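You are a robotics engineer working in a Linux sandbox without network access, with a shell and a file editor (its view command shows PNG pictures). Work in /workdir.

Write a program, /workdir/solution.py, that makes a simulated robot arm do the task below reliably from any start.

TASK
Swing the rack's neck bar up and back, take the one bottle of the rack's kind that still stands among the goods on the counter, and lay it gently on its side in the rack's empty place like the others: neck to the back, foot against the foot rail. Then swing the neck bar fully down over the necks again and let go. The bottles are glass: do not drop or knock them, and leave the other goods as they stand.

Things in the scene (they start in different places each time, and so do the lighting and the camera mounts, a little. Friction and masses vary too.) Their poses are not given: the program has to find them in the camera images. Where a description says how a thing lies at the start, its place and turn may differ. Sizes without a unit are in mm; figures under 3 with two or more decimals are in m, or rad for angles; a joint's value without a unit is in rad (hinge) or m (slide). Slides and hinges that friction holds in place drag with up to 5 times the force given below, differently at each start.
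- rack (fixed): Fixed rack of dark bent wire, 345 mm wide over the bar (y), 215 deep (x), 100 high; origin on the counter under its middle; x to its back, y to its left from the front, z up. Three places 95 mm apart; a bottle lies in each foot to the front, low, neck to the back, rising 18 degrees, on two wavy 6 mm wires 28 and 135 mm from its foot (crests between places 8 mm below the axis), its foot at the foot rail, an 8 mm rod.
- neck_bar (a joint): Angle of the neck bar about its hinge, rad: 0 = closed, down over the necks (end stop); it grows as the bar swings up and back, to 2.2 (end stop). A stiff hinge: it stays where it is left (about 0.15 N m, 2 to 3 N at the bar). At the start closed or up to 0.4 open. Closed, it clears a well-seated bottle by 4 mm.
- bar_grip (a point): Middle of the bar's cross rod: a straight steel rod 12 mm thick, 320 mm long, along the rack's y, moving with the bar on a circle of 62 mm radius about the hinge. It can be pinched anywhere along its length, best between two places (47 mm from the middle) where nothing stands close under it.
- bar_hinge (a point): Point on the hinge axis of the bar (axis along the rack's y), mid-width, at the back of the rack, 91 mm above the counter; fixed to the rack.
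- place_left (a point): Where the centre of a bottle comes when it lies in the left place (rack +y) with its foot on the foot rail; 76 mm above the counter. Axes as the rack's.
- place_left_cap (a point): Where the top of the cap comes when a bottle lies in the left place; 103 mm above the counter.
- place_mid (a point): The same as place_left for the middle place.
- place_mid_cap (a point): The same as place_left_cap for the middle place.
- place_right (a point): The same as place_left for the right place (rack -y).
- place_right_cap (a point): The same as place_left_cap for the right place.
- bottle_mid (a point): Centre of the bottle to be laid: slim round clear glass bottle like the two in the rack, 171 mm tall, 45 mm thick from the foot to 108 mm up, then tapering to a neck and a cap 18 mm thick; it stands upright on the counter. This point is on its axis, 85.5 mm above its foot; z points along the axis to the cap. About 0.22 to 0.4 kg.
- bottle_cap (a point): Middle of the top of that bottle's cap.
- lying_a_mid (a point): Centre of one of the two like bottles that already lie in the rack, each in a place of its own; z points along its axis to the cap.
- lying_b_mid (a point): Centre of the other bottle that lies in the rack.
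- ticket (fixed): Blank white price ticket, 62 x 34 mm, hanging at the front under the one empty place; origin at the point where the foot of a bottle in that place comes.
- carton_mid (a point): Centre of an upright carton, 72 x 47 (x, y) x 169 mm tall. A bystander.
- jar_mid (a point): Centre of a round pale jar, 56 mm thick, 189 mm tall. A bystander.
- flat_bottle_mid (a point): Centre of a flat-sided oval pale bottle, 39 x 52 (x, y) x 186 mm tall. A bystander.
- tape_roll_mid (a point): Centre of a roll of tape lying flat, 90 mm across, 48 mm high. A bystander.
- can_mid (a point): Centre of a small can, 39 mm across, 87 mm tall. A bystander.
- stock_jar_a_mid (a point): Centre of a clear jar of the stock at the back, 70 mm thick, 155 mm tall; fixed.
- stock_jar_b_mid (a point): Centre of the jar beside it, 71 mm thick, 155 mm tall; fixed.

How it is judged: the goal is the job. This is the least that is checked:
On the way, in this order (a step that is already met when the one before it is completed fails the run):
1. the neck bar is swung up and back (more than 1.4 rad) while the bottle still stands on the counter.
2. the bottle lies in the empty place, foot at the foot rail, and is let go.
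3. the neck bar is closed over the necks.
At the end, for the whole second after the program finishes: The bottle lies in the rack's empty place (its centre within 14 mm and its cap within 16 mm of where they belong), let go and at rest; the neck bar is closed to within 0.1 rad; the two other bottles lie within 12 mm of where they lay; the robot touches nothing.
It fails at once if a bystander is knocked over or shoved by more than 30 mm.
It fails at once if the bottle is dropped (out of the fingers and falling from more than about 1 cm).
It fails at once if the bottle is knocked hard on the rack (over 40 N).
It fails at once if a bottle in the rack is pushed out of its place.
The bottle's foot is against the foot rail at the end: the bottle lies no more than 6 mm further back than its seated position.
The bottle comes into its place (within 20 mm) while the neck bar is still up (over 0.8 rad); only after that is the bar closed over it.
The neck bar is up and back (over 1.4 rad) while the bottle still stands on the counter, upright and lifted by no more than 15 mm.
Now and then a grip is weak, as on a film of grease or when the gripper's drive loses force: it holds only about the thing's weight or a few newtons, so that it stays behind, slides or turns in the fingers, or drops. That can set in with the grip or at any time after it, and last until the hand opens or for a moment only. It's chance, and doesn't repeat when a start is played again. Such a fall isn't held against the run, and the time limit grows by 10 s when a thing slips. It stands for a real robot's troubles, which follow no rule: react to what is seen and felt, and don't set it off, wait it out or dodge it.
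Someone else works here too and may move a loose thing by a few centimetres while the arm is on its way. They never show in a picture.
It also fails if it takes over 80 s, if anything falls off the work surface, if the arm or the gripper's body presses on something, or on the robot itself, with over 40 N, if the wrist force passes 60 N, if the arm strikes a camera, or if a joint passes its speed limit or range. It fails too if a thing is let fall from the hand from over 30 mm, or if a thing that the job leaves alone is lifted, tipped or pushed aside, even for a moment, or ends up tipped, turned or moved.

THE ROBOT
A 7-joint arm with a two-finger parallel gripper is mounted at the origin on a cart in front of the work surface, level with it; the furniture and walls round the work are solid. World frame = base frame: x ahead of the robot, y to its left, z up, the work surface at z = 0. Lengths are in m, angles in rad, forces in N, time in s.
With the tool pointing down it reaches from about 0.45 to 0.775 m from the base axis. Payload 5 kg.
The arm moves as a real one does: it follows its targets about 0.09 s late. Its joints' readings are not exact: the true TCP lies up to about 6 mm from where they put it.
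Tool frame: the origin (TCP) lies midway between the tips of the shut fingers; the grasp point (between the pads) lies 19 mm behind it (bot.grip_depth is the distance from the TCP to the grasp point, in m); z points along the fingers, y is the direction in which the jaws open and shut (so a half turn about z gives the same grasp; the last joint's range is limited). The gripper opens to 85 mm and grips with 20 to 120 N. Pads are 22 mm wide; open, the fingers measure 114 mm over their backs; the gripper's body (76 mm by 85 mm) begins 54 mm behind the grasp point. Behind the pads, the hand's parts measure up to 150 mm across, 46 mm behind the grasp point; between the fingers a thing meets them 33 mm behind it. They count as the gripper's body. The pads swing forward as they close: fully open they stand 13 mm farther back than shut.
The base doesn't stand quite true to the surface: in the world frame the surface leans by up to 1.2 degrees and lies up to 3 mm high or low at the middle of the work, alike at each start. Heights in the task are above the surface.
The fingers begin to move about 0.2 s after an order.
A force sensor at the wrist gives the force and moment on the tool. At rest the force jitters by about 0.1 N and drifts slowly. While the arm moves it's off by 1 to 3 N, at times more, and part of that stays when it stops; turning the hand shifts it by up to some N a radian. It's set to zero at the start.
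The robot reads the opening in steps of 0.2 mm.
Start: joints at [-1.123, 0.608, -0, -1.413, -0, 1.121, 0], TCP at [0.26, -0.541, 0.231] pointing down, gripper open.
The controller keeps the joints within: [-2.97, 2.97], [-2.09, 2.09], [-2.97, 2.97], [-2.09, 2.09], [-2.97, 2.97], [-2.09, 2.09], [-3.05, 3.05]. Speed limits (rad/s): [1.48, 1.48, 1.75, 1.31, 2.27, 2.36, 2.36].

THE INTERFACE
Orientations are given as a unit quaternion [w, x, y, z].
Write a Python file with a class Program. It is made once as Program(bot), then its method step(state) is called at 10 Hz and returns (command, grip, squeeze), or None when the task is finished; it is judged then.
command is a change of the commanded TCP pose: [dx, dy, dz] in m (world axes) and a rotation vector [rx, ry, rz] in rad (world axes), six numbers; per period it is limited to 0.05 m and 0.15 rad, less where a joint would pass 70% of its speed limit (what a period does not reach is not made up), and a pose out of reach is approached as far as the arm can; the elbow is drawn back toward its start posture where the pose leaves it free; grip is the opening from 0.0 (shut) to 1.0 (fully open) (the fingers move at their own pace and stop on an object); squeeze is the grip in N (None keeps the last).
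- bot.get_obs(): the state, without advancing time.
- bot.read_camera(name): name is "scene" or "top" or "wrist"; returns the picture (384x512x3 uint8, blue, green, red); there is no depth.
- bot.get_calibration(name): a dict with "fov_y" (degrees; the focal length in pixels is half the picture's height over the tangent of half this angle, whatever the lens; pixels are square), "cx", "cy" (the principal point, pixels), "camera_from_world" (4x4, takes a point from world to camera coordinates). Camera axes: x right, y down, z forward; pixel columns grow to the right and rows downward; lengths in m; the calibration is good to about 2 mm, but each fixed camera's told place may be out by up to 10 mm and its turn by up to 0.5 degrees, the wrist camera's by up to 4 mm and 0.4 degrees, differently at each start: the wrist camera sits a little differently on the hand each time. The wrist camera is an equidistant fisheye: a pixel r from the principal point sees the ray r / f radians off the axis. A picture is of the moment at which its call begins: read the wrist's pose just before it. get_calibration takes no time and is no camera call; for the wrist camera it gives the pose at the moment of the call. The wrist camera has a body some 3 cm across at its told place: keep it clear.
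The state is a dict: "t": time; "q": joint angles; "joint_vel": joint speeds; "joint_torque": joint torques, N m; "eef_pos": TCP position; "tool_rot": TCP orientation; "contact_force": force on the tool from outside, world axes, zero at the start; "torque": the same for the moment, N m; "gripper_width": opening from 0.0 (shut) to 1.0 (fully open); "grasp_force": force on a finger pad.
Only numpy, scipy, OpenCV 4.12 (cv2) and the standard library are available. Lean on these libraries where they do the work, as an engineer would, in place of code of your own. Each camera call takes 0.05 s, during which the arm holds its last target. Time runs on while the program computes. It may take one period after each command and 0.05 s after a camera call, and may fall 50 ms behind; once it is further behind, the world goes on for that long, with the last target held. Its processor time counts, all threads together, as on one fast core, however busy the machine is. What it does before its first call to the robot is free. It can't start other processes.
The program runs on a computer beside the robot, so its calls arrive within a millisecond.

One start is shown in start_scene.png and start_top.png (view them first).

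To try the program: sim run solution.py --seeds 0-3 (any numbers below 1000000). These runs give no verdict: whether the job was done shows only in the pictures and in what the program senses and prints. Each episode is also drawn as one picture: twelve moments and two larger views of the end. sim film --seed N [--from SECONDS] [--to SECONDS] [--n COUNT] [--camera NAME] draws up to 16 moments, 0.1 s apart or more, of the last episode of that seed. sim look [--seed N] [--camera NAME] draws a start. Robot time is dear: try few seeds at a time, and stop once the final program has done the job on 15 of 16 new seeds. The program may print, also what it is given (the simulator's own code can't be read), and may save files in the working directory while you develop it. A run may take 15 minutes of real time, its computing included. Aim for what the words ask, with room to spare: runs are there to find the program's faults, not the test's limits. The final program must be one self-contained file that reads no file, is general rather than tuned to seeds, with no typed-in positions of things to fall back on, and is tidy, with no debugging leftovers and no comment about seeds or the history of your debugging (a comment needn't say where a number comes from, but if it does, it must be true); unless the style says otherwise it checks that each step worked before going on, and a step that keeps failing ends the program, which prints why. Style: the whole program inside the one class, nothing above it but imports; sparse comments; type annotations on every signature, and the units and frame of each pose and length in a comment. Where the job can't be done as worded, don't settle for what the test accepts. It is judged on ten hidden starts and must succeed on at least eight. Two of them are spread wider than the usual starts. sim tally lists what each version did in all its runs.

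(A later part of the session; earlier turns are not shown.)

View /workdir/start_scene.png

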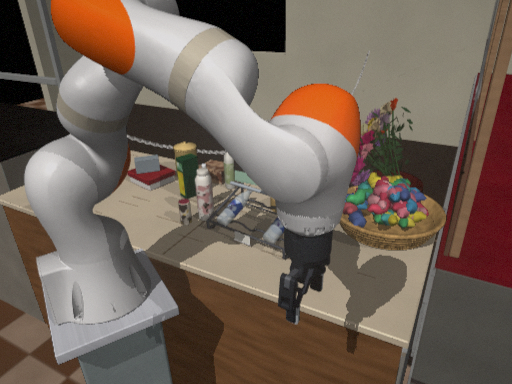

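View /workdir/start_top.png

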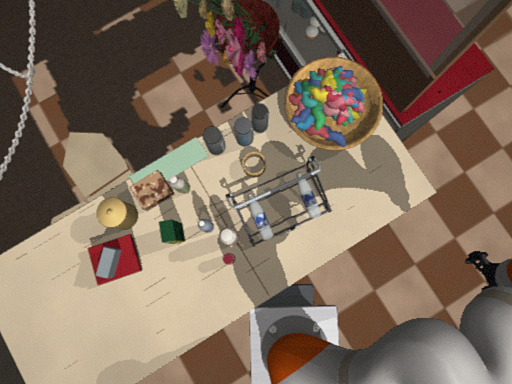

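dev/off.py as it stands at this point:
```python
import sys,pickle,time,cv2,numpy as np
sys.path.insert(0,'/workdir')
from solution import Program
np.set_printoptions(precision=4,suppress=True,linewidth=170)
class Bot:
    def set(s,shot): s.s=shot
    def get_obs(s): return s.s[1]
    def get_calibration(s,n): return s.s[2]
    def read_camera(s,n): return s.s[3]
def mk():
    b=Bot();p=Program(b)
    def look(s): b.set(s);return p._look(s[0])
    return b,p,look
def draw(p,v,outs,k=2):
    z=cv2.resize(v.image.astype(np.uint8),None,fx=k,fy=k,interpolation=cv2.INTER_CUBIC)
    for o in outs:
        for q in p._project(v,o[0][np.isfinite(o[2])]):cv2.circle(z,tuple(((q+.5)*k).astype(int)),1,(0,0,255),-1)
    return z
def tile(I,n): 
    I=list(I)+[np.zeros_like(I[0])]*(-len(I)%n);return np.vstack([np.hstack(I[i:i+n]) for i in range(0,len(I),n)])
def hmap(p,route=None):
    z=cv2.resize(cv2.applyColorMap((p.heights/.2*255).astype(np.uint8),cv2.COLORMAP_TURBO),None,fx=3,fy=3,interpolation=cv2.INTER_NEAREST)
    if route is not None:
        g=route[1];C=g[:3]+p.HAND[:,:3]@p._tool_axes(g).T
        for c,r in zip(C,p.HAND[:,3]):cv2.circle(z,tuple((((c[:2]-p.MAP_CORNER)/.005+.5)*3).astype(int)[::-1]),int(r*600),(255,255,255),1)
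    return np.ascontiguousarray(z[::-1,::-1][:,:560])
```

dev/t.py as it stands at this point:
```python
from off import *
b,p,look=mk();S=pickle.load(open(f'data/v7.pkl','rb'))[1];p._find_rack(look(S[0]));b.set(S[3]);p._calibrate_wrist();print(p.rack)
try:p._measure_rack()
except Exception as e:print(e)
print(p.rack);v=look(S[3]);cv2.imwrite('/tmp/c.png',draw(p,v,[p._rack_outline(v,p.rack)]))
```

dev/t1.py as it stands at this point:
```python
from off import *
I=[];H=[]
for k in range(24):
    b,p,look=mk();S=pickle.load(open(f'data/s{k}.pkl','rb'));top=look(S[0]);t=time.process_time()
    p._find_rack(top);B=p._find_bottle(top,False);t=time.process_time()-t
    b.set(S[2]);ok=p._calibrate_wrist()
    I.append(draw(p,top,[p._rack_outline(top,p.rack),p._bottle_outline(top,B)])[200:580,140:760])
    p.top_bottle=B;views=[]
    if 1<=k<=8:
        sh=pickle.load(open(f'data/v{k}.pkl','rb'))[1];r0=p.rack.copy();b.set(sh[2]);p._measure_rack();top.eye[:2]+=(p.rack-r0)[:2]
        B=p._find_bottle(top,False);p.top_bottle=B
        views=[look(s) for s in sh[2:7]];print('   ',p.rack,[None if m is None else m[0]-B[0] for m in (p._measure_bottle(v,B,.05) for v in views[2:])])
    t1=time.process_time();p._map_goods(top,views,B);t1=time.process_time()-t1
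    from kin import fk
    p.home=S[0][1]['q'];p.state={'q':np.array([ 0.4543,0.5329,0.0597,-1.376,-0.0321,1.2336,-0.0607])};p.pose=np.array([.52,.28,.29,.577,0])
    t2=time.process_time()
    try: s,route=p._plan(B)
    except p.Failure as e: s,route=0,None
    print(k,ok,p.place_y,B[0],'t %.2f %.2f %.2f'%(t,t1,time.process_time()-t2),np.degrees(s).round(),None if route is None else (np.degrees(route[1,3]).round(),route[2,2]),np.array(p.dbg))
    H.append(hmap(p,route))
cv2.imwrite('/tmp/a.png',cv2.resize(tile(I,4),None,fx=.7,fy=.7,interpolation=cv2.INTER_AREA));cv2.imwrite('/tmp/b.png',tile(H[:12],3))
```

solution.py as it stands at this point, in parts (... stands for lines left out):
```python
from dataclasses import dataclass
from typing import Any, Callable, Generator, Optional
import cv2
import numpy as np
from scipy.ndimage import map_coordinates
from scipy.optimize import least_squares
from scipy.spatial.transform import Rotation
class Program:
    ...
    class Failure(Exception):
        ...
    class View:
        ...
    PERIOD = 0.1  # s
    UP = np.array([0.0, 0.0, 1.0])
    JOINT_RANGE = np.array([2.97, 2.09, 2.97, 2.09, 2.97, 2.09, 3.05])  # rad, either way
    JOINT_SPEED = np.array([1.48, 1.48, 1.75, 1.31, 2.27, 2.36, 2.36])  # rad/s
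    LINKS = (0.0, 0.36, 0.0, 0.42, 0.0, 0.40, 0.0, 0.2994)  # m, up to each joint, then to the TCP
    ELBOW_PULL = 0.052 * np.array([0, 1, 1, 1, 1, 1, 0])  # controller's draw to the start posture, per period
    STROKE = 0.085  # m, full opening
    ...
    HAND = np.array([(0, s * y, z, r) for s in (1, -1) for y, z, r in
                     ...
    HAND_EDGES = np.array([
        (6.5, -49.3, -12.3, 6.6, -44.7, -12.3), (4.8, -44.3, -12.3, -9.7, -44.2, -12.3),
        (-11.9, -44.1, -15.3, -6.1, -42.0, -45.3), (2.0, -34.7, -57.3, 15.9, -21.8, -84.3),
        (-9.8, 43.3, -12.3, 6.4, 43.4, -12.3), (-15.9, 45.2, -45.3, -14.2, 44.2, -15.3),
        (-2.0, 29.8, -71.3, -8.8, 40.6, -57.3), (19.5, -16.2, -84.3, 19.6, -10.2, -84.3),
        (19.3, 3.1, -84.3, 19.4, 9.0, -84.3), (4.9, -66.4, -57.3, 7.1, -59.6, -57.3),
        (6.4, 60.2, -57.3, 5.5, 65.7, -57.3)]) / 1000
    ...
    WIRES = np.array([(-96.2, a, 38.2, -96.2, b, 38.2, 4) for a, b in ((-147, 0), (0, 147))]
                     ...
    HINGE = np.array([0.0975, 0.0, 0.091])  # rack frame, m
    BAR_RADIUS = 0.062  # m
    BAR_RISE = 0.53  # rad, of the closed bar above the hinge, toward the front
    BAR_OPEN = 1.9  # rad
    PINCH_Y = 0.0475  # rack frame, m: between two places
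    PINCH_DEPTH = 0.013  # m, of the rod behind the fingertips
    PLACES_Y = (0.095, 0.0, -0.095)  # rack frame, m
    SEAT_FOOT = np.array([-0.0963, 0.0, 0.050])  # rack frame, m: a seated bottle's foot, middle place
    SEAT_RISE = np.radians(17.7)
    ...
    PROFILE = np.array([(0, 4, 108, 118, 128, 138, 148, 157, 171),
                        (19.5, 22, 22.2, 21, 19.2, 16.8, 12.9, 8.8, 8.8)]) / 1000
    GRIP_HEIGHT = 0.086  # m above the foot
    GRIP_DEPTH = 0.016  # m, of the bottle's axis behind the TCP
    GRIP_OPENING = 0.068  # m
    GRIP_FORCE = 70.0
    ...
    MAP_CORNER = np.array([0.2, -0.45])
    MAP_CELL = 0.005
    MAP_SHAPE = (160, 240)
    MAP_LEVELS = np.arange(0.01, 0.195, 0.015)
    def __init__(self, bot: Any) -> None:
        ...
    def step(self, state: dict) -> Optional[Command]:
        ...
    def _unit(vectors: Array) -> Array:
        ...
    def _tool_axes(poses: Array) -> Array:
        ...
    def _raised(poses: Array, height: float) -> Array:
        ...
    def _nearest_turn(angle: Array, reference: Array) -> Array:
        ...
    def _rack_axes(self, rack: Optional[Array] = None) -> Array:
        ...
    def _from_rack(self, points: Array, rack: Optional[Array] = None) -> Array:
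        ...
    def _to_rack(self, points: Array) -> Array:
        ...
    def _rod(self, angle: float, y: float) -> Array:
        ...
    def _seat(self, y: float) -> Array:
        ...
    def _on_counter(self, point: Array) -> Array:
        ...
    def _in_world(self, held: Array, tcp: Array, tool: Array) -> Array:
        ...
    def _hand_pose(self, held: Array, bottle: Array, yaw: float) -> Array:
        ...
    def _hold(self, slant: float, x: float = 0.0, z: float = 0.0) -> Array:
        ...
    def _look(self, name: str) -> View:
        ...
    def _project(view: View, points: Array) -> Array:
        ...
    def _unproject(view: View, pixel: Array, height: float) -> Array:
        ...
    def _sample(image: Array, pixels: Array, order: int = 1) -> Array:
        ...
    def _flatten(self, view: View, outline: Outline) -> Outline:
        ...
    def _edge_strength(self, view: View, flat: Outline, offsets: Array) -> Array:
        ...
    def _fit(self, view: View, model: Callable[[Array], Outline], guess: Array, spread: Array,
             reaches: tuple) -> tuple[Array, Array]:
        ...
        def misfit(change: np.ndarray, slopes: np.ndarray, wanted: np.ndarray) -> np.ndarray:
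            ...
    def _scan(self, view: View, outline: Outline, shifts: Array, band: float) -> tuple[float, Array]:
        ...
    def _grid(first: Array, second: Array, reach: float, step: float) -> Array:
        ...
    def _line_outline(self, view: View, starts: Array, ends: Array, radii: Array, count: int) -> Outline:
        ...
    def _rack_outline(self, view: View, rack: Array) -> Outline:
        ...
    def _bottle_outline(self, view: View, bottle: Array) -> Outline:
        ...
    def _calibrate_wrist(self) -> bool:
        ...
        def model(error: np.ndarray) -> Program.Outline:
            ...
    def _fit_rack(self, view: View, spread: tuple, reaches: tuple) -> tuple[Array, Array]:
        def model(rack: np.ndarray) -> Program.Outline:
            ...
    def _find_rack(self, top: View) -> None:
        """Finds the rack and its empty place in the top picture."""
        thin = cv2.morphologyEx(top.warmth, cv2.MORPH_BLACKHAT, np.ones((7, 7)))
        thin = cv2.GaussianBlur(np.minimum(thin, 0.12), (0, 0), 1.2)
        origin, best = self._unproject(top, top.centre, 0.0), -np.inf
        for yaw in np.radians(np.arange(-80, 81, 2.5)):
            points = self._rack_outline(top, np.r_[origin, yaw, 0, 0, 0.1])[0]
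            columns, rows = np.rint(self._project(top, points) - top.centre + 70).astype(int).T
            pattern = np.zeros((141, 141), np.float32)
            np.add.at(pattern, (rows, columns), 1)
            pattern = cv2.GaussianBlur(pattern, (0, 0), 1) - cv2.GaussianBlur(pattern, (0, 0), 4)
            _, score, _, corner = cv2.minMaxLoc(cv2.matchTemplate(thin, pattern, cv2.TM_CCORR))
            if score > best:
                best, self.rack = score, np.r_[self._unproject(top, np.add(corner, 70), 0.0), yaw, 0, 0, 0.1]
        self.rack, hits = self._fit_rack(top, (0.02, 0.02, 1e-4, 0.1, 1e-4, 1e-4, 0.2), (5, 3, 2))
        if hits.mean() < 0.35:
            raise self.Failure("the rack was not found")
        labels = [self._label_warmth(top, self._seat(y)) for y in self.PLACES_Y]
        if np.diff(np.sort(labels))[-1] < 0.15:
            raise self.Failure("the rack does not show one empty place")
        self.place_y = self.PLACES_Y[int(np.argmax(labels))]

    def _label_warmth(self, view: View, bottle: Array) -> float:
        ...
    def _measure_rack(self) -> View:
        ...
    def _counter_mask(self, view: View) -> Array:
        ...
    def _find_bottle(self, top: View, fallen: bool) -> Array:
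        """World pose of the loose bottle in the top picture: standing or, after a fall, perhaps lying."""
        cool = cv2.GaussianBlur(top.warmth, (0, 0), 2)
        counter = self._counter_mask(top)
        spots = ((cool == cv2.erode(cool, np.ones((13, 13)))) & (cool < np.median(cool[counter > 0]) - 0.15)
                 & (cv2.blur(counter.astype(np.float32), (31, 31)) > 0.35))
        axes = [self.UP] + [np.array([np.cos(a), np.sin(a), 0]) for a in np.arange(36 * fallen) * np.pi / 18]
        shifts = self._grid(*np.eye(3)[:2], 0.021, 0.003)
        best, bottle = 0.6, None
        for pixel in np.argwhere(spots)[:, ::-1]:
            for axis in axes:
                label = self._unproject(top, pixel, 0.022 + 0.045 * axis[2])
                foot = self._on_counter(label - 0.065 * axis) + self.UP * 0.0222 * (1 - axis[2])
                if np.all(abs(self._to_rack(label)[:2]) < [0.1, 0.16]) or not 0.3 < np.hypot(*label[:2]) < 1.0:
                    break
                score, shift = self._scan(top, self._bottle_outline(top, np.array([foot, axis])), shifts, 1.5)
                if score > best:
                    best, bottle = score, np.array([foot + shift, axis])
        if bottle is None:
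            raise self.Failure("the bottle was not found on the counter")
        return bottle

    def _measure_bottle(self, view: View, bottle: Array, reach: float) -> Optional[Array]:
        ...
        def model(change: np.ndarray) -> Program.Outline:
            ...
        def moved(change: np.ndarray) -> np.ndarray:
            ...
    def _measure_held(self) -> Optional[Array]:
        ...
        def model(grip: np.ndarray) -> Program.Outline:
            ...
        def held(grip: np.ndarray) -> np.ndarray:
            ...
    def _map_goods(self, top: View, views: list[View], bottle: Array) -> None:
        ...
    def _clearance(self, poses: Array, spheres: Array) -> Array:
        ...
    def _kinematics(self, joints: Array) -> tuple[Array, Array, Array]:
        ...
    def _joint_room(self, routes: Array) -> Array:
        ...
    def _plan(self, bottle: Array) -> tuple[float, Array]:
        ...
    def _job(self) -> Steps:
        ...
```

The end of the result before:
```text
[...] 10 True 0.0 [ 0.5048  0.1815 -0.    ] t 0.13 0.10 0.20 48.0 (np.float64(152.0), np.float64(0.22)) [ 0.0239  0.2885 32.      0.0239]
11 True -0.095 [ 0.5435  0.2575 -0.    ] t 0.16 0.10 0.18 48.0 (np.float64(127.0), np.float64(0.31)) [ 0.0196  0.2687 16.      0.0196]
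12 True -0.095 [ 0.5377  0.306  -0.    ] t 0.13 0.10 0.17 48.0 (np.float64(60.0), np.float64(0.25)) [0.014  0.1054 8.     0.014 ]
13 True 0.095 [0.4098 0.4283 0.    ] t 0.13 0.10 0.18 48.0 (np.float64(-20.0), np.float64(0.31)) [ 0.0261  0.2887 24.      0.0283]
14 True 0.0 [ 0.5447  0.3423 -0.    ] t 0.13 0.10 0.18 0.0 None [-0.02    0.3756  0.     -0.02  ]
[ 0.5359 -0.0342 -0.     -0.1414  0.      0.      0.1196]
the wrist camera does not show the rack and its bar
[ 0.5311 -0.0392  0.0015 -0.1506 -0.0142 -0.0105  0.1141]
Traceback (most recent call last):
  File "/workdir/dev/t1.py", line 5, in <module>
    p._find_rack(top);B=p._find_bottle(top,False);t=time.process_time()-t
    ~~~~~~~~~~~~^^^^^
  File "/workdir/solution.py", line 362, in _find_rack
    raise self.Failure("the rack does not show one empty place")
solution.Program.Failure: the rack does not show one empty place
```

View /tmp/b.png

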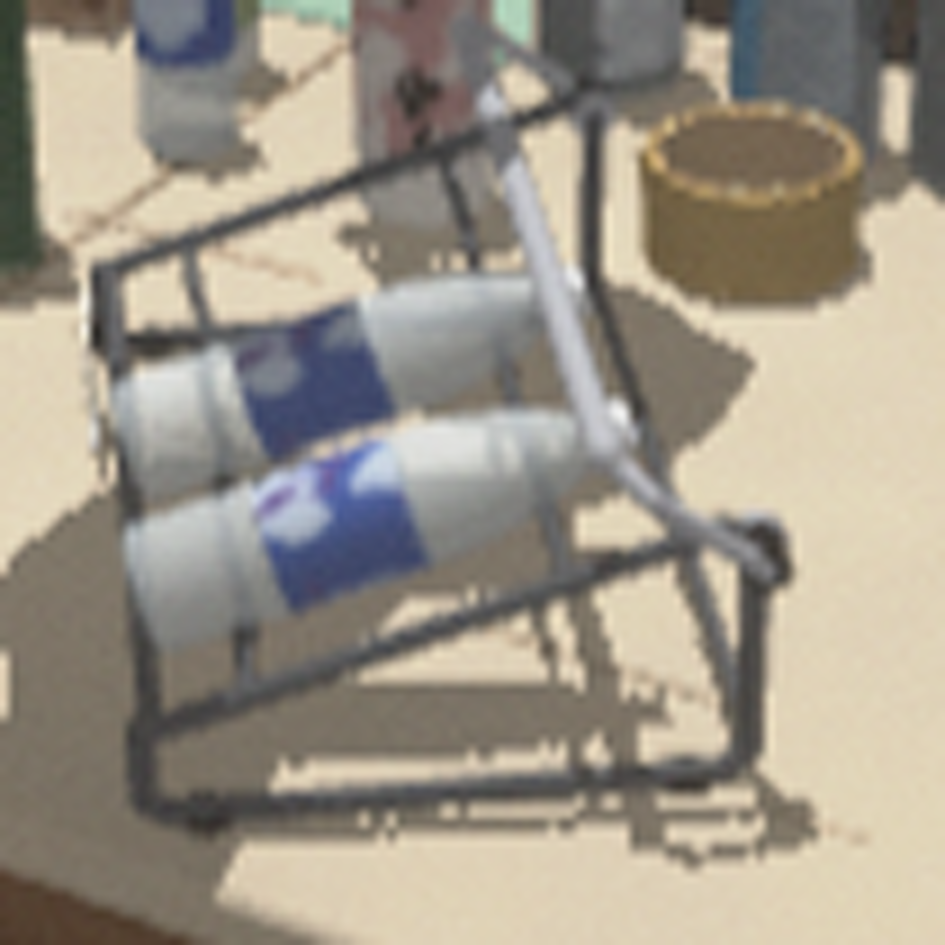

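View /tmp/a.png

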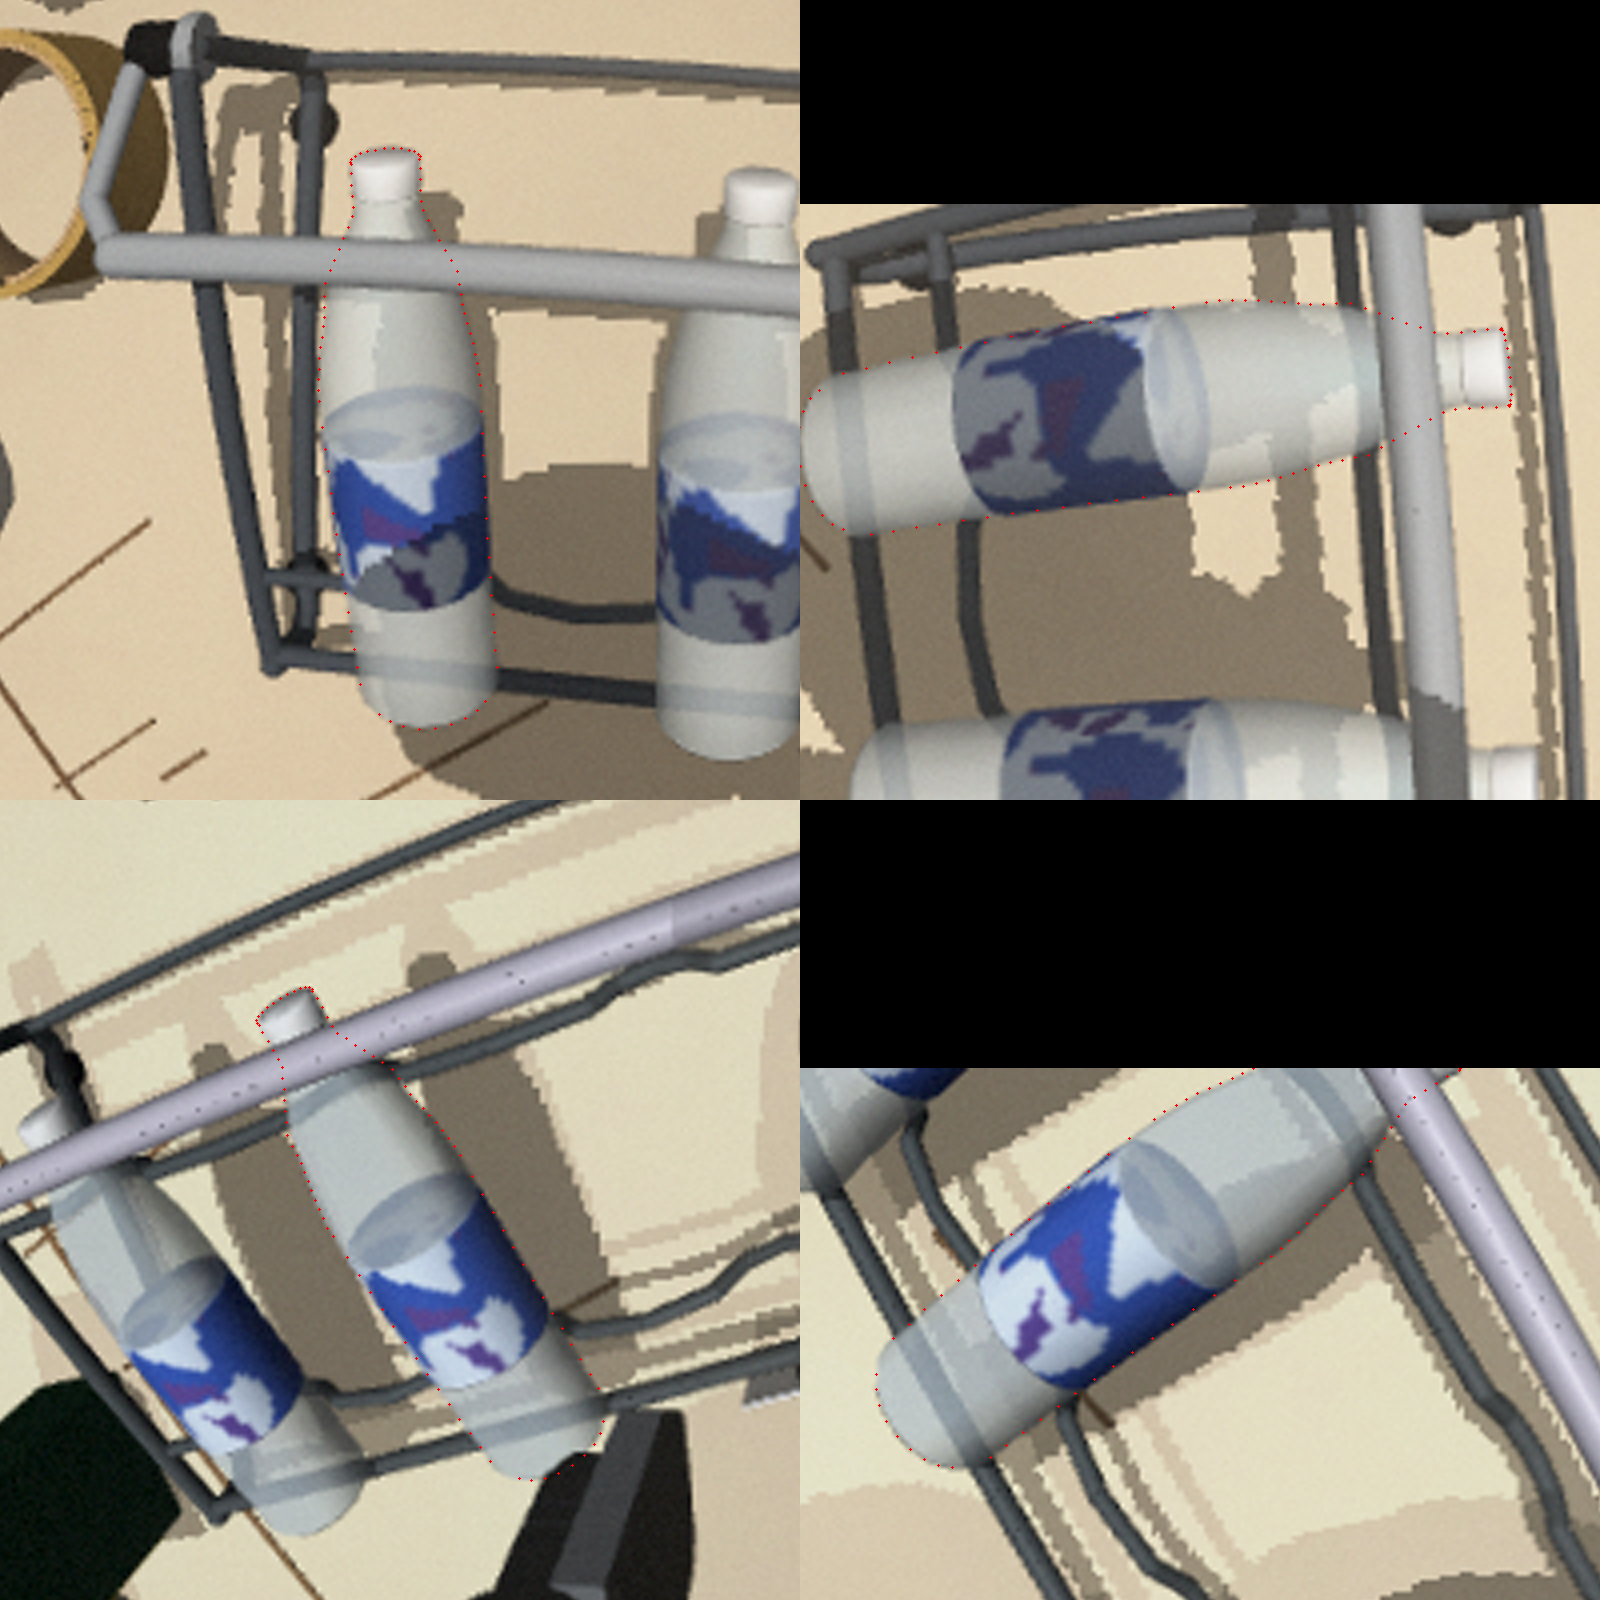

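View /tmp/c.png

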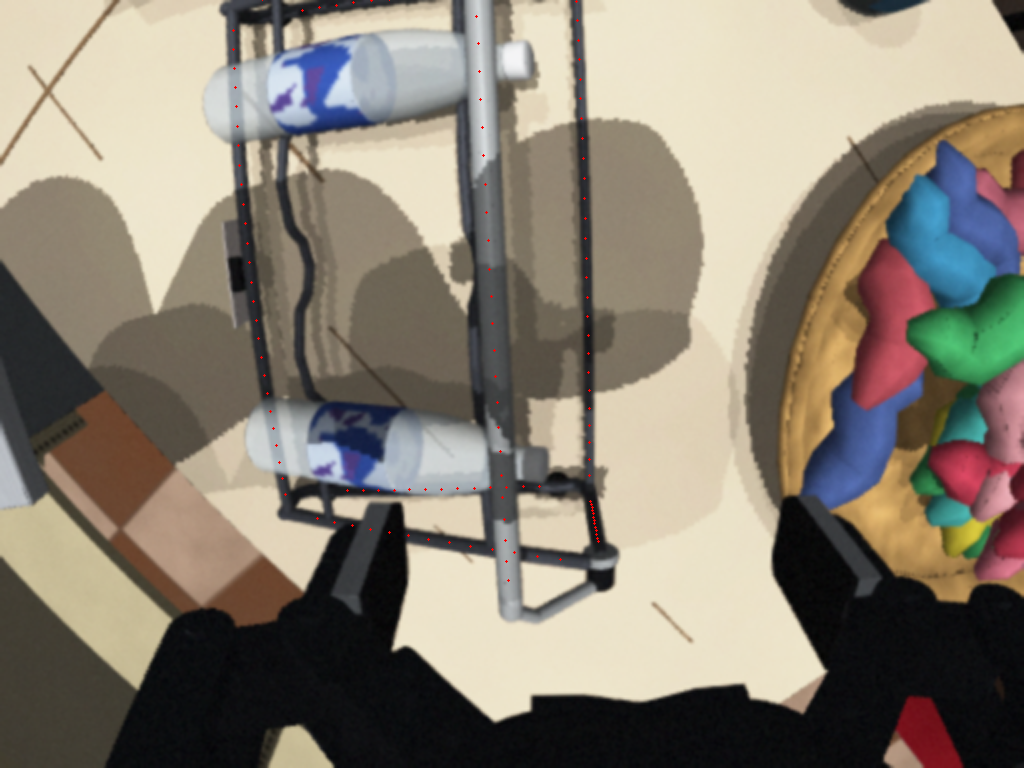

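```bash
cd /workdir/dev; python3 - <<'E'
s=open('t1.py').read()
s=s.replace("    p._find_rack(top);B=p._find_bottle(top,False);","    try:p._find_rack(top)\n    except p.Failure as e:print(e,[p._label_warmth(top,p._seat(y)) for y in p.PLACES_Y])\n    B=p._find_bottle(top,False);")
open('t1.py','w').write(s)
E
rm /tmp/[abc].png; OMP_NUM_THREADS=1 python3 t1.py | tail -12
```

View /tmp/b.png

View /tmp/a.png

```text
6 True 0.0 [0.6383 0.2593 0.0016] t 0.15 0.22 0.18 48.0 (np.float64(-20.0), np.float64(0.28)) [0.0058 0.3831 4.     0.0058]
    [ 0.5292 -0.0367  0.0025 -0.15   -0.005  -0.0062  0.0878] [array([ 0.0022, -0.0001, -0.0008]), array([ 0.0017, -0.0004, -0.0006]), array([0.003 , 0.0008, 0.002 ])]
7 True 0.0 [0.4478 0.2937 0.    ] t 0.12 0.20 0.19 54.0 (np.float64(153.0), np.float64(0.31)) [0.0123 0.2725 7.     0.0123]
    [ 0.5511 -0.066   0.0027  0.1344 -0.0046 -0.0102  0.0929] [array([ 0.0015, -0.0001,  0.0019]), array([ 0.0014, -0.0006, -0.0003]), array([ 0.0002, -0.001 , -0.0001])]
8 True 0.0 [ 0.5592  0.2323 -0.    ] t 0.12 0.21 0.17 48.0 (np.float64(71.0), np.float64(0.22)) [ 0.0242  0.2044 18.      0.0272]
9 True 0.095 [ 0.4949  0.3507 -0.    ] t 0.13 0.10 0.17 48.0 (np.float64(-31.0), np.float64(0.28)) [ 0.0269  0.3123 32.      0.0284]
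10 True 0.0 [ 0.5048  0.1815 -0.    ] t 0.12 0.10 0.18 48.0 (np.float64(152.0), np.float64(0.22)) [ 0.0239  0.2885 32.      0.0239]
11 True -0.095 [ 0.5435  0.2575 -0.    ] t 0.13 0.09 0.18 48.0 (np.float64(127.0), np.float64(0.31)) [ 0.0196  0.2687 16.      0.0196]
12 True -0.095 [ 0.5377  0.306  -0.    ] t 0.13 0.10 0.18 48.0 (np.float64(60.0), np.float64(0.25)) [0.014  0.1054 8.     0.014 ]
13 True 0.095 [0.4098 0.4283 0.    ] t 0.12 0.09 0.18 48.0 (np.float64(-20.0), np.float64(0.31)) [ 0.0261  0.2887 24.      0.0283]
14 True 0.0 [ 0.5447  0.3423 -0.    ] t 0.13 0.10 0.19 0.0 None [-0.02    0.3756  0.     -0.02  ]
the rack does not show one empty place [0.2790420949459076, 0.4288814663887024, 0.2712480425834656]
Traceback (most recent call last):
  File "/workdir/dev/t1.py", line 7, in <module>
    B=p._find_bottle(top,False);t=time.process_time()-t
  File "/workdir/solution.py", line 416, in _find_bottle
    raise self.Failure("the bottle was not found on the counter")
solution.Program.Failure: the bottle was not found on the counter
```

```text
The path /tmp/b.png does not exist. Please provide a valid path.
```

```text
The path /tmp/a.png does not exist. Please provide a valid path.
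```

```bash
cd /workdir/dev; cat > t.py <<'E'
from off import *
I=[]
for k in (15,14,20,16):
    b,p,look=mk();S=pickle.load(open(f'data/s{k}.pkl','rb'));v=look(S[0]);m=p._counter_mask(v)
    I+=[S[0][3],cv2.applyColorMap(np.clip((v.warmth-.1)*500,0,255).astype(np.uint8),cv2.COLORMAP_TURBO),cv2.merge([m*255]*3)]
    print(np.median(v.image[m>0],axis=0),np.median(v.warmth[m>0]))
cv2.imwrite('/tmp/a.png',tile(I,3))
E
python3 t.py
```

View /tmp/a.png

```text
[155.1421 185.4695 196.6085] 0.442124
[148.9749 176.9533 198.0734] 0.4557677
[105.2515 128.2248 144.5407] 0.4432981
[150.1071 178.9208 196.1063] 0.45063093
```

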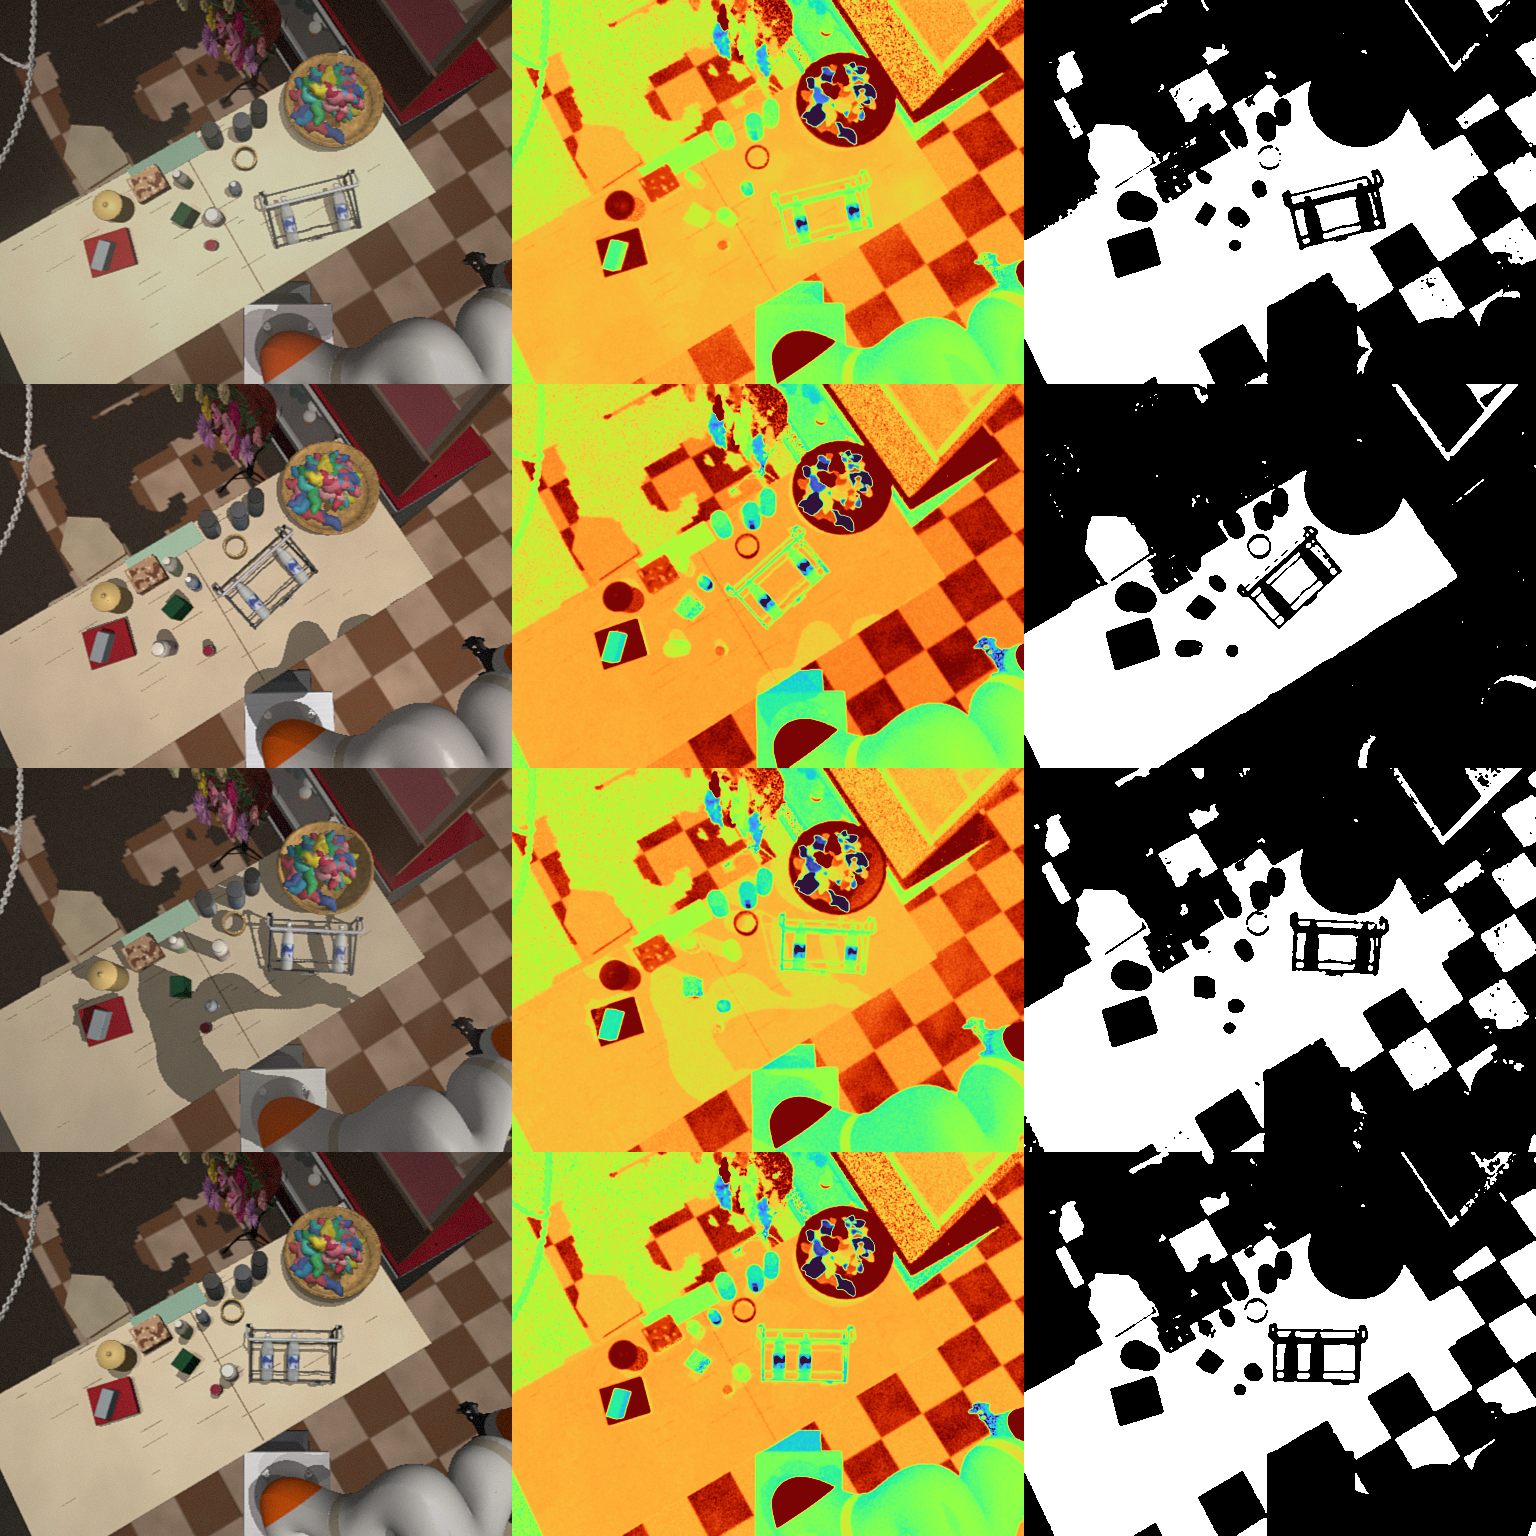

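```bash
cd /workdir/dev; python3 - <<'E'
s=open('../solution.py').read()
s=s.replace("np.diff(np.sort(labels))[-1] < 0.15","np.diff(np.sort(labels))[-1] < 0.06").replace("np.median(cool[counter > 0]) - 0.15","np.median(cool[counter > 0]) - 0.07")
s=s.replace("                if score > best:\n                    best, bottle =","                self.sc.append((round(score,2),round(float(cool[pixel[1],pixel[0]]),2),foot[:2].round(2).tolist()))\n                if score > best:\n                    best, bottle =").replace("best, bottle = 0.6, None","best, bottle = 0.4, None; self.sc=[]")
open('../solution.py','w').write(s)
s=open('t1.py').read()
s=s.replace("    b.set(S[2]);ok","    print('      ',sorted(p.sc)[::-1][:4])\n    b.set(S[2]);ok")
open('t1.py','w').write(s)
E
OMP_NUM_THREADS=1 python3 t1.py | grep -v array
```

View /tmp/b.png

```text
       [(0.91, 0.21, [0.56, 0.3]), (0.63, 0.31, [0.77, -0.43]), (0.62, 0.34, [0.63, 0.09]), (0.61, 0.32, [0.5, -0.21])]
0 True 0.095 [0.5696 0.3112 0.    ] t 0.15 0.13 0.20 54.0 (np.float64(-49.0), np.float64(0.28)) [ 0.015   0.4101 19.      0.015 ]
       [(0.98, 0.26, [0.49, 0.3]), (0.56, 0.16, [0.75, 0.17]), (0.52, 0.31, [0.42, 0.37]), (0.48, 0.38, [0.6, 0.39])]
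1 True -0.095 [0.5007 0.3004 0.0007] t 0.16 0.25 0.18 48.0 (np.float64(73.0), np.float64(0.22)) [0.013  0.0919 5.     0.013 ]
       [(0.98, 0.21, [0.44, 0.33]), (0.78, 0.33, [0.43, 0.23]), (0.69, 0.35, [0.65, 0.12]), (0.59, 0.15, [0.77, 0.16])]
2 True 0.0 [ 0.4283  0.3327 -0.0019] t 0.14 0.23 0.19 48.0 (np.float64(-58.0), np.float64(0.31)) [ 0.013   0.2781 13.      0.013 ]
       [(0.97, 0.21, [0.49, 0.26]), (0.82, 0.31, [0.42, 0.18]), (0.63, 0.27, [0.84, 0.09]), (0.6, 0.14, [0.76, 0.15])]
3 True 0.0 [0.4824 0.2837 0.0005] t 0.16 0.22 0.20 48.0 (np.float64(-30.0), np.float64(0.31)) [ 0.018   0.2054 18.      0.018 ]
       [(0.99, 0.22, [0.46, 0.32]), (0.68, 0.33, [0.67, -0.06]), (0.66, 0.34, [0.6, 0.39]), (0.59, 0.16, [0.75, 0.16])]
4 True -0.095 [0.4768 0.3216 0.002 ] t 0.15 0.20 0.20 0.0 None [0.0001 0.1332 0.     0.0001]
       [(0.97, 0.18, [0.41, 0.51]), (0.62, 0.33, [0.55, 0.22]), (0.59, 0.15, [0.76, 0.16]), (0.57, 0.34, [0.6, 0.09])]
5 True 0.095 [ 0.4206  0.5157 -0.0037] t 0.16 0.20 0.22 48.0 (np.float64(111.0), np.float64(0.31)) [ 0.026  0.337 31.     0.034]
       [(0.95, 0.25, [0.63, 0.25]), (0.59, 0.28, [0.82, 0.17]), (0.57, 0.34, [0.57, 0.38]), (0.48, 0.31, [0.74, 0.27])]
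6 True 0.0 [0.6383 0.2593 0.0016] t 0.15 0.24 0.18 48.0 (np.float64(-20.0), np.float64(0.28)) [0.0058 0.3831 4.     0.0058]
       [(1.0, 0.21, [0.45, 0.28]), (0.75, 0.31, [0.41, 0.19]), (0.66, 0.34, [0.59, 0.34]), (0.57, 0.32, [0.65, 0.11])]
7 True 0.0 [0.4478 0.2937 0.    ] t 0.16 0.22 0.21 54.0 (np.float64(153.0), np.float64(0.31)) [0.0123 0.2725 7.     0.0123]
       [(1.0, 0.21, [0.55, 0.22]), (0.58, 0.34, [0.39, 0.26]), (0.56, 0.34, [0.43, 0.4]), (0.56, 0.18, [0.76, 0.16])]
8 True 0.0 [ 0.5592  0.2323 -0.    ] t 0.17 0.19 0.18 48.0 (np.float64(71.0), np.float64(0.22)) [ 0.0242  0.2044 18.      0.0272]
       [(0.99, 0.18, [0.48, 0.34]), (0.58, 0.14, [0.77, 0.16]), (0.56, 0.34, [0.61, 0.4]), (0.52, 0.32, [0.7, -0.17])]
9 True 0.095 [ 0.4949  0.3507 -0.    ] t 0.14 0.10 0.17 48.0 (np.float64(-31.0), np.float64(0.28)) [ 0.0269  0.3123 32.      0.0284]
       [(0.99, 0.29, [0.5, 0.18]), (0.59, 0.34, [0.59, -0.27]), (0.57, 0.3, [0.87, 0.1]), (0.55, 0.37, [0.57, 0.39])]
10 True 0.0 [ 0.5048  0.1815 -0.    ] t 0.14 0.10 0.20 48.0 (np.float64(152.0), np.float64(0.22)) [ 0.0239  0.2885 32.      0.0239]
       [(0.97, 0.21, [0.53, 0.25]), (0.64, 0.26, [0.83, 0.1]), (0.61, 0.14, [0.74, 0.16]), (0.59, 0.34, [0.56, 0.38])]
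11 True -0.095 [ 0.5435  0.2575 -0.    ] t 0.15 0.10 0.19 48.0 (np.float64(127.0), np.float64(0.31)) [ 0.0196  0.2687 16.      0.0196]
       [(0.97, 0.19, [0.53, 0.29]), (0.88, 0.32, [0.46, 0.41]), (0.59, 0.13, [0.76, 0.16]), (0.56, 0.33, [0.61, 0.14])]
12 True -0.095 [ 0.5377  0.306  -0.    ] t 0.16 0.10 0.17 48.0 (np.float64(60.0), np.float64(0.25)) [0.014  0.1054 8.     0.014 ]
       [(0.94, 0.24, [0.41, 0.41]), (0.55, 0.34, [0.68, -0.12]), (0.54, 0.28, [0.82, 0.17]), (0.53, 0.22, [0.77, 0.16])]
13 True 0.095 [0.4098 0.4283 0.    ] t 0.14 0.09 0.18 48.0 (np.float64(-20.0), np.float64(0.31)) [ 0.0261  0.2887 24.      0.0283]
       [(0.96, 0.16, [0.54, 0.32]), (0.61, 0.34, [0.74, 0.02]), (0.58, 0.16, [0.76, 0.17]), (0.57, 0.3, [0.44, 0.39])]
14 True 0.0 [ 0.5447  0.3423 -0.    ] t 0.14 0.10 0.18 0.0 None [-0.02    0.3756  0.     -0.02  ]
       [(0.95, 0.29, [0.55, 0.19]), (0.51, 0.35, [0.62, 0.4]), (0.51, 0.34, [0.47, 0.28]), (0.5, 0.3, [0.81, 0.17])]
15 True 0.0 [ 0.562  0.191 -0.   ] t 0.15 0.10 0.18 0.0 None [ 0.001  -0.0763  0.      0.001 ]
       [(0.97, 0.19, [0.62, 0.29]), (0.59, 0.13, [0.75, 0.15]), (0.58, 0.35, [0.6, 0.38]), (0.53, 0.26, [0.46, 0.35])]
16 True -0.095 [0.6366 0.2986 0.    ] t 0.15 0.09 0.18 48.0 (np.float64(55.0), np.float64(0.31)) [ 0.0261  0.3568 12.      0.0261]
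       [(0.98, 0.32, [0.42, 0.29]), (0.58, 0.33, [0.8, 0.17]), (0.56, 0.39, [0.55, 0.4]), (0.52, 0.35, [0.74, 0.28])]
17 True -0.095 [ 0.4188  0.2972 -0.    ] t 0.15 0.10 0.17 48.0 (np.float64(101.0), np.float64(0.25)) [0.02   0.0735 9.     0.02  ]
       [(1.0, 0.25, [0.4, 0.21]), (0.61, 0.31, [0.46, 0.43]), (0.6, 0.32, [0.64, 0.11]), (0.54, 0.15, [0.76, 0.17])]
18 True -0.095 [ 0.4059  0.2259 -0.    ] t 0.14 0.10 0.18 48.0 (np.float64(137.0), np.float64(0.25)) [ 0.021   0.1235 12.      0.021 ]
       [(0.95, 0.25, [0.66, 0.17]), (0.56, 0.28, [0.83, 0.17]), (0.52, 0.31, [0.76, 0.27]), (0.52, 0.29, [0.83, 0.12])]
19 True -0.095 [ 0.6712  0.1651 -0.    ] t 0.15 0.10 0.17 48.0 (np.float64(-52.0), np.float64(0.22)) [ 0.0294  0.4531 35.      0.0294]
       [(0.98, 0.28, [0.38, 0.23]), (0.57, 0.27, [0.82, 0.16]), (0.53, 0.35, [0.8, -0.43]), (0.53, 0.16, [0.76, 0.15])]
20 True 0.0 [0.3846 0.2453 0.    ] t 0.15 0.09 0.17 48.0 (np.float64(135.0), np.float64(0.22)) [ 0.0265  0.1422 12.      0.0392]
       [(0.92, 0.28, [0.5, 0.29]), (0.63, 0.35, [0.66, 0.09]), (0.53, 0.29, [0.83, 0.17]), (0.51, 0.37, [0.4, 0.14])]
21 True 0.0 [0.5056 0.2987 0.    ] t 0.14 0.09 0.18 54.0 (np.float64(-47.0), np.float64(0.31)) [ 0.0337  0.2893 36.      0.058 ]
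       [(1.0, 0.22, [0.61, 0.28]), (0.58, 0.34, [0.62, 0.08]), (0.56, 0.15, [0.76, 0.16]), (0.53, 0.34, [0.42, 0.01])]
22 True 0.095 [ 0.622   0.2924 -0.    ] t 0.16 0.11 0.21 54.0 (np.float64(67.0), np.float64(0.25)) [ 0.0274  0.2953 28.      0.0352]
       [(1.0, 0.26, [0.35, 0.23]), (0.63, 0.32, [0.54, 0.16]), (0.6, 0.16, [0.76, 0.15]), (0.57, 0.31, [0.48, 0.42])]
23 True -0.095 [ 0.3476  0.2451 -0.    ] t 0.18 0.10 0.19 48.0 (np.float64(131.0), np.float64(0.28)) [0.005  0.0652 1.     0.005 ]
```

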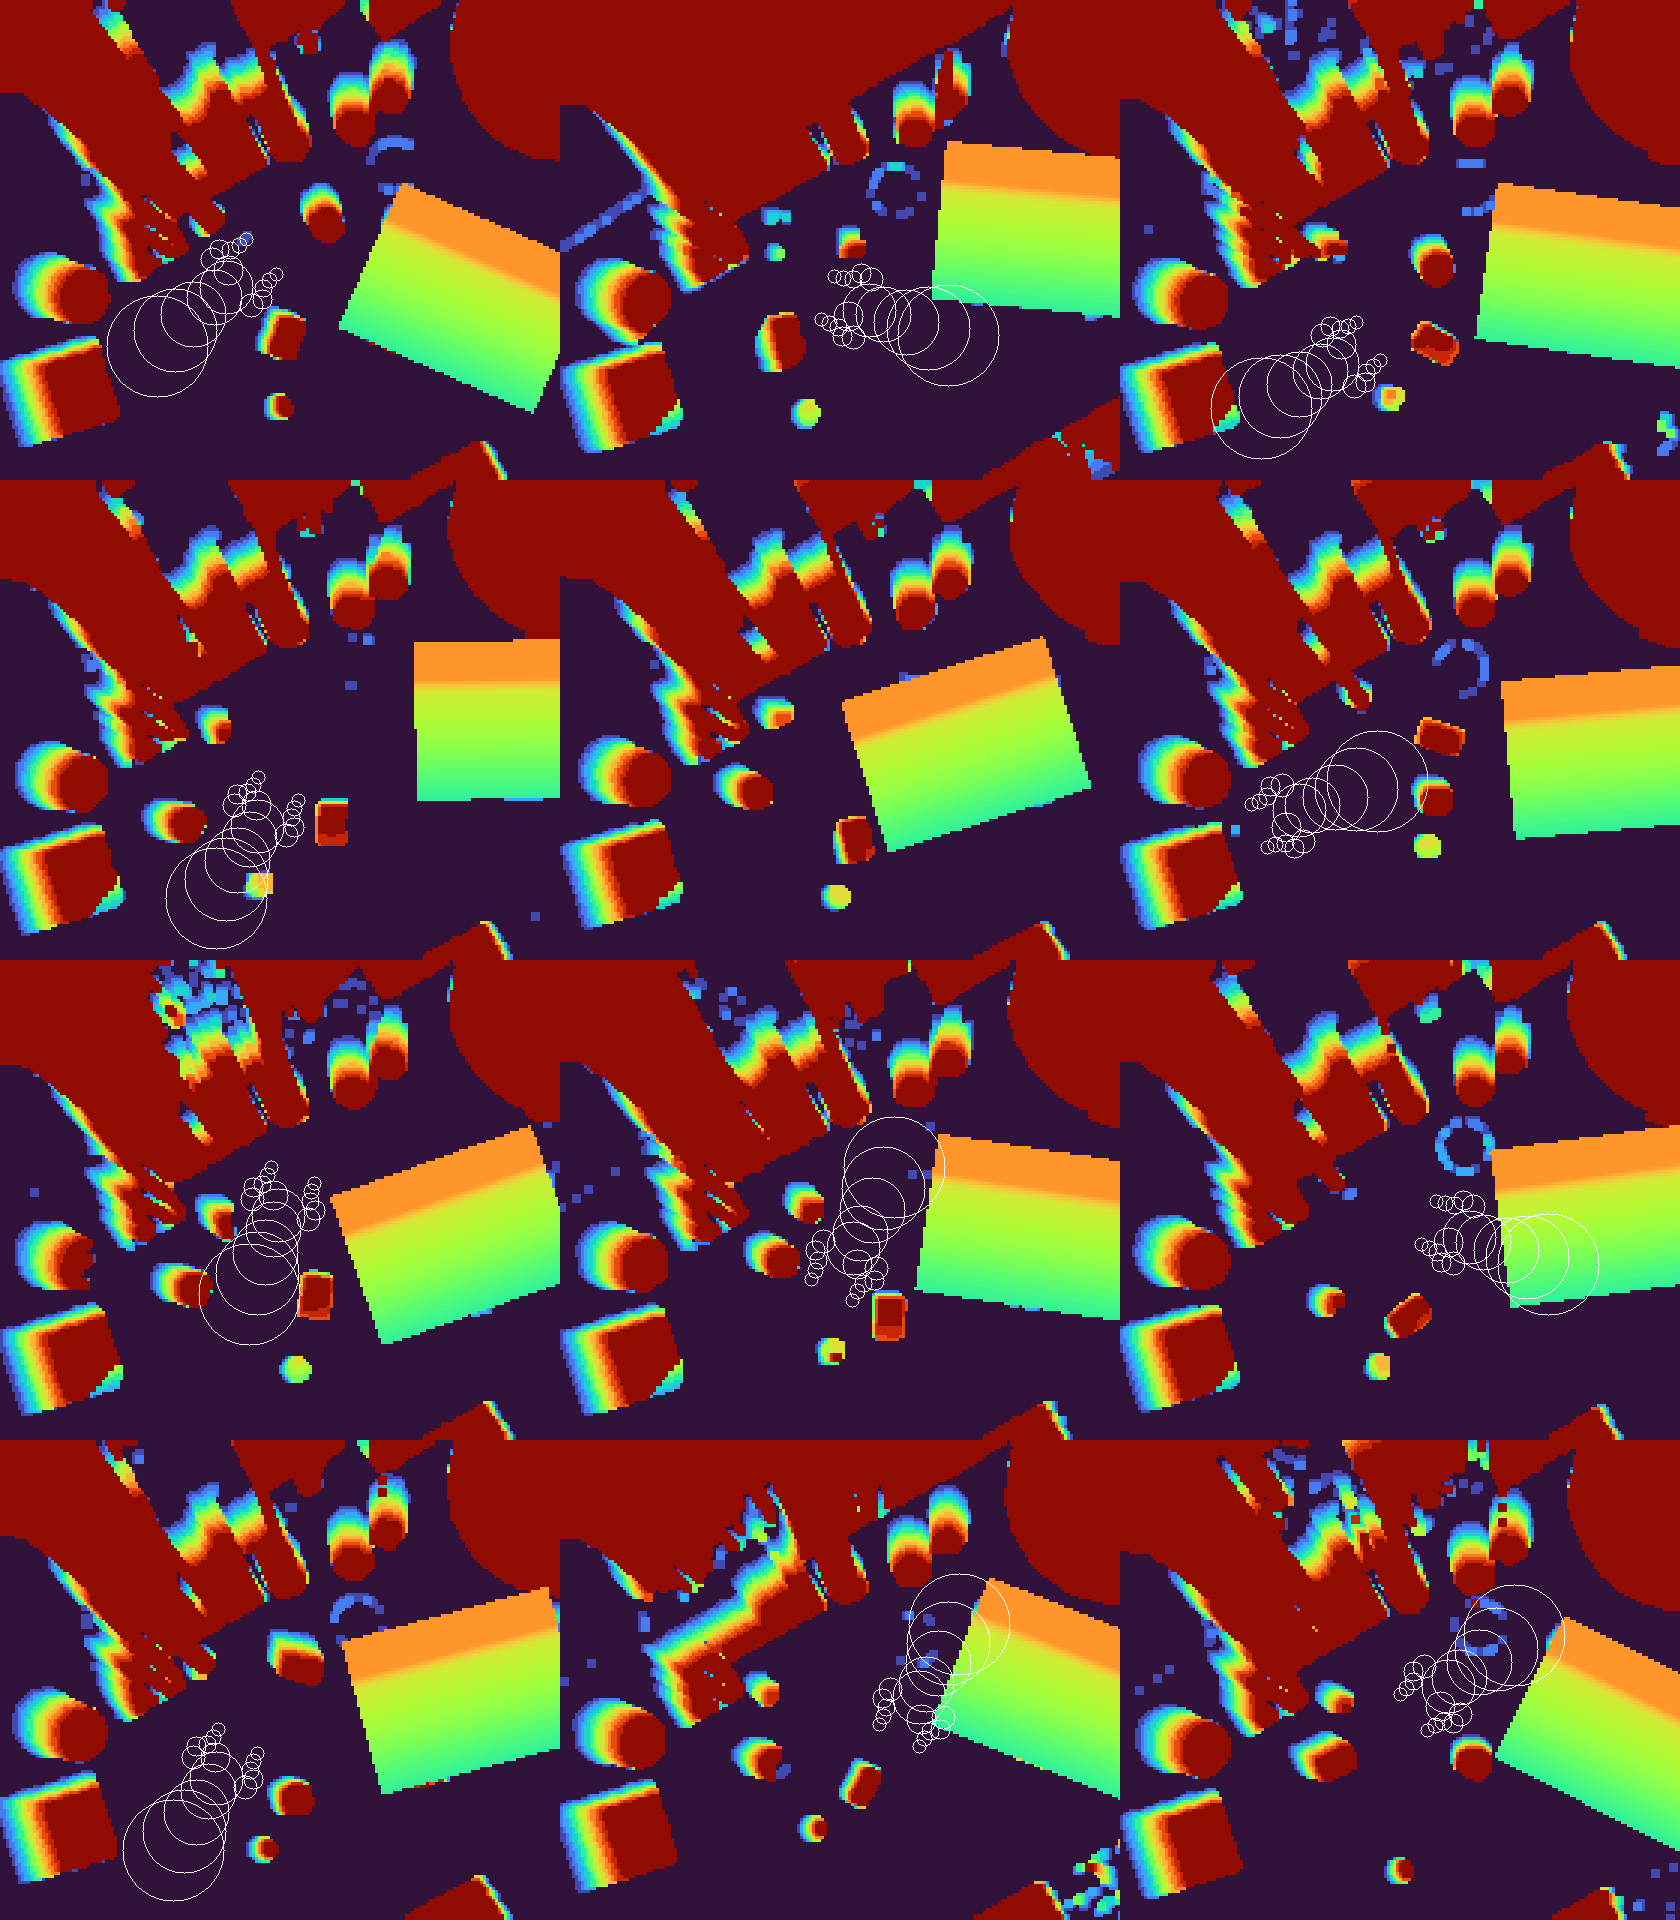

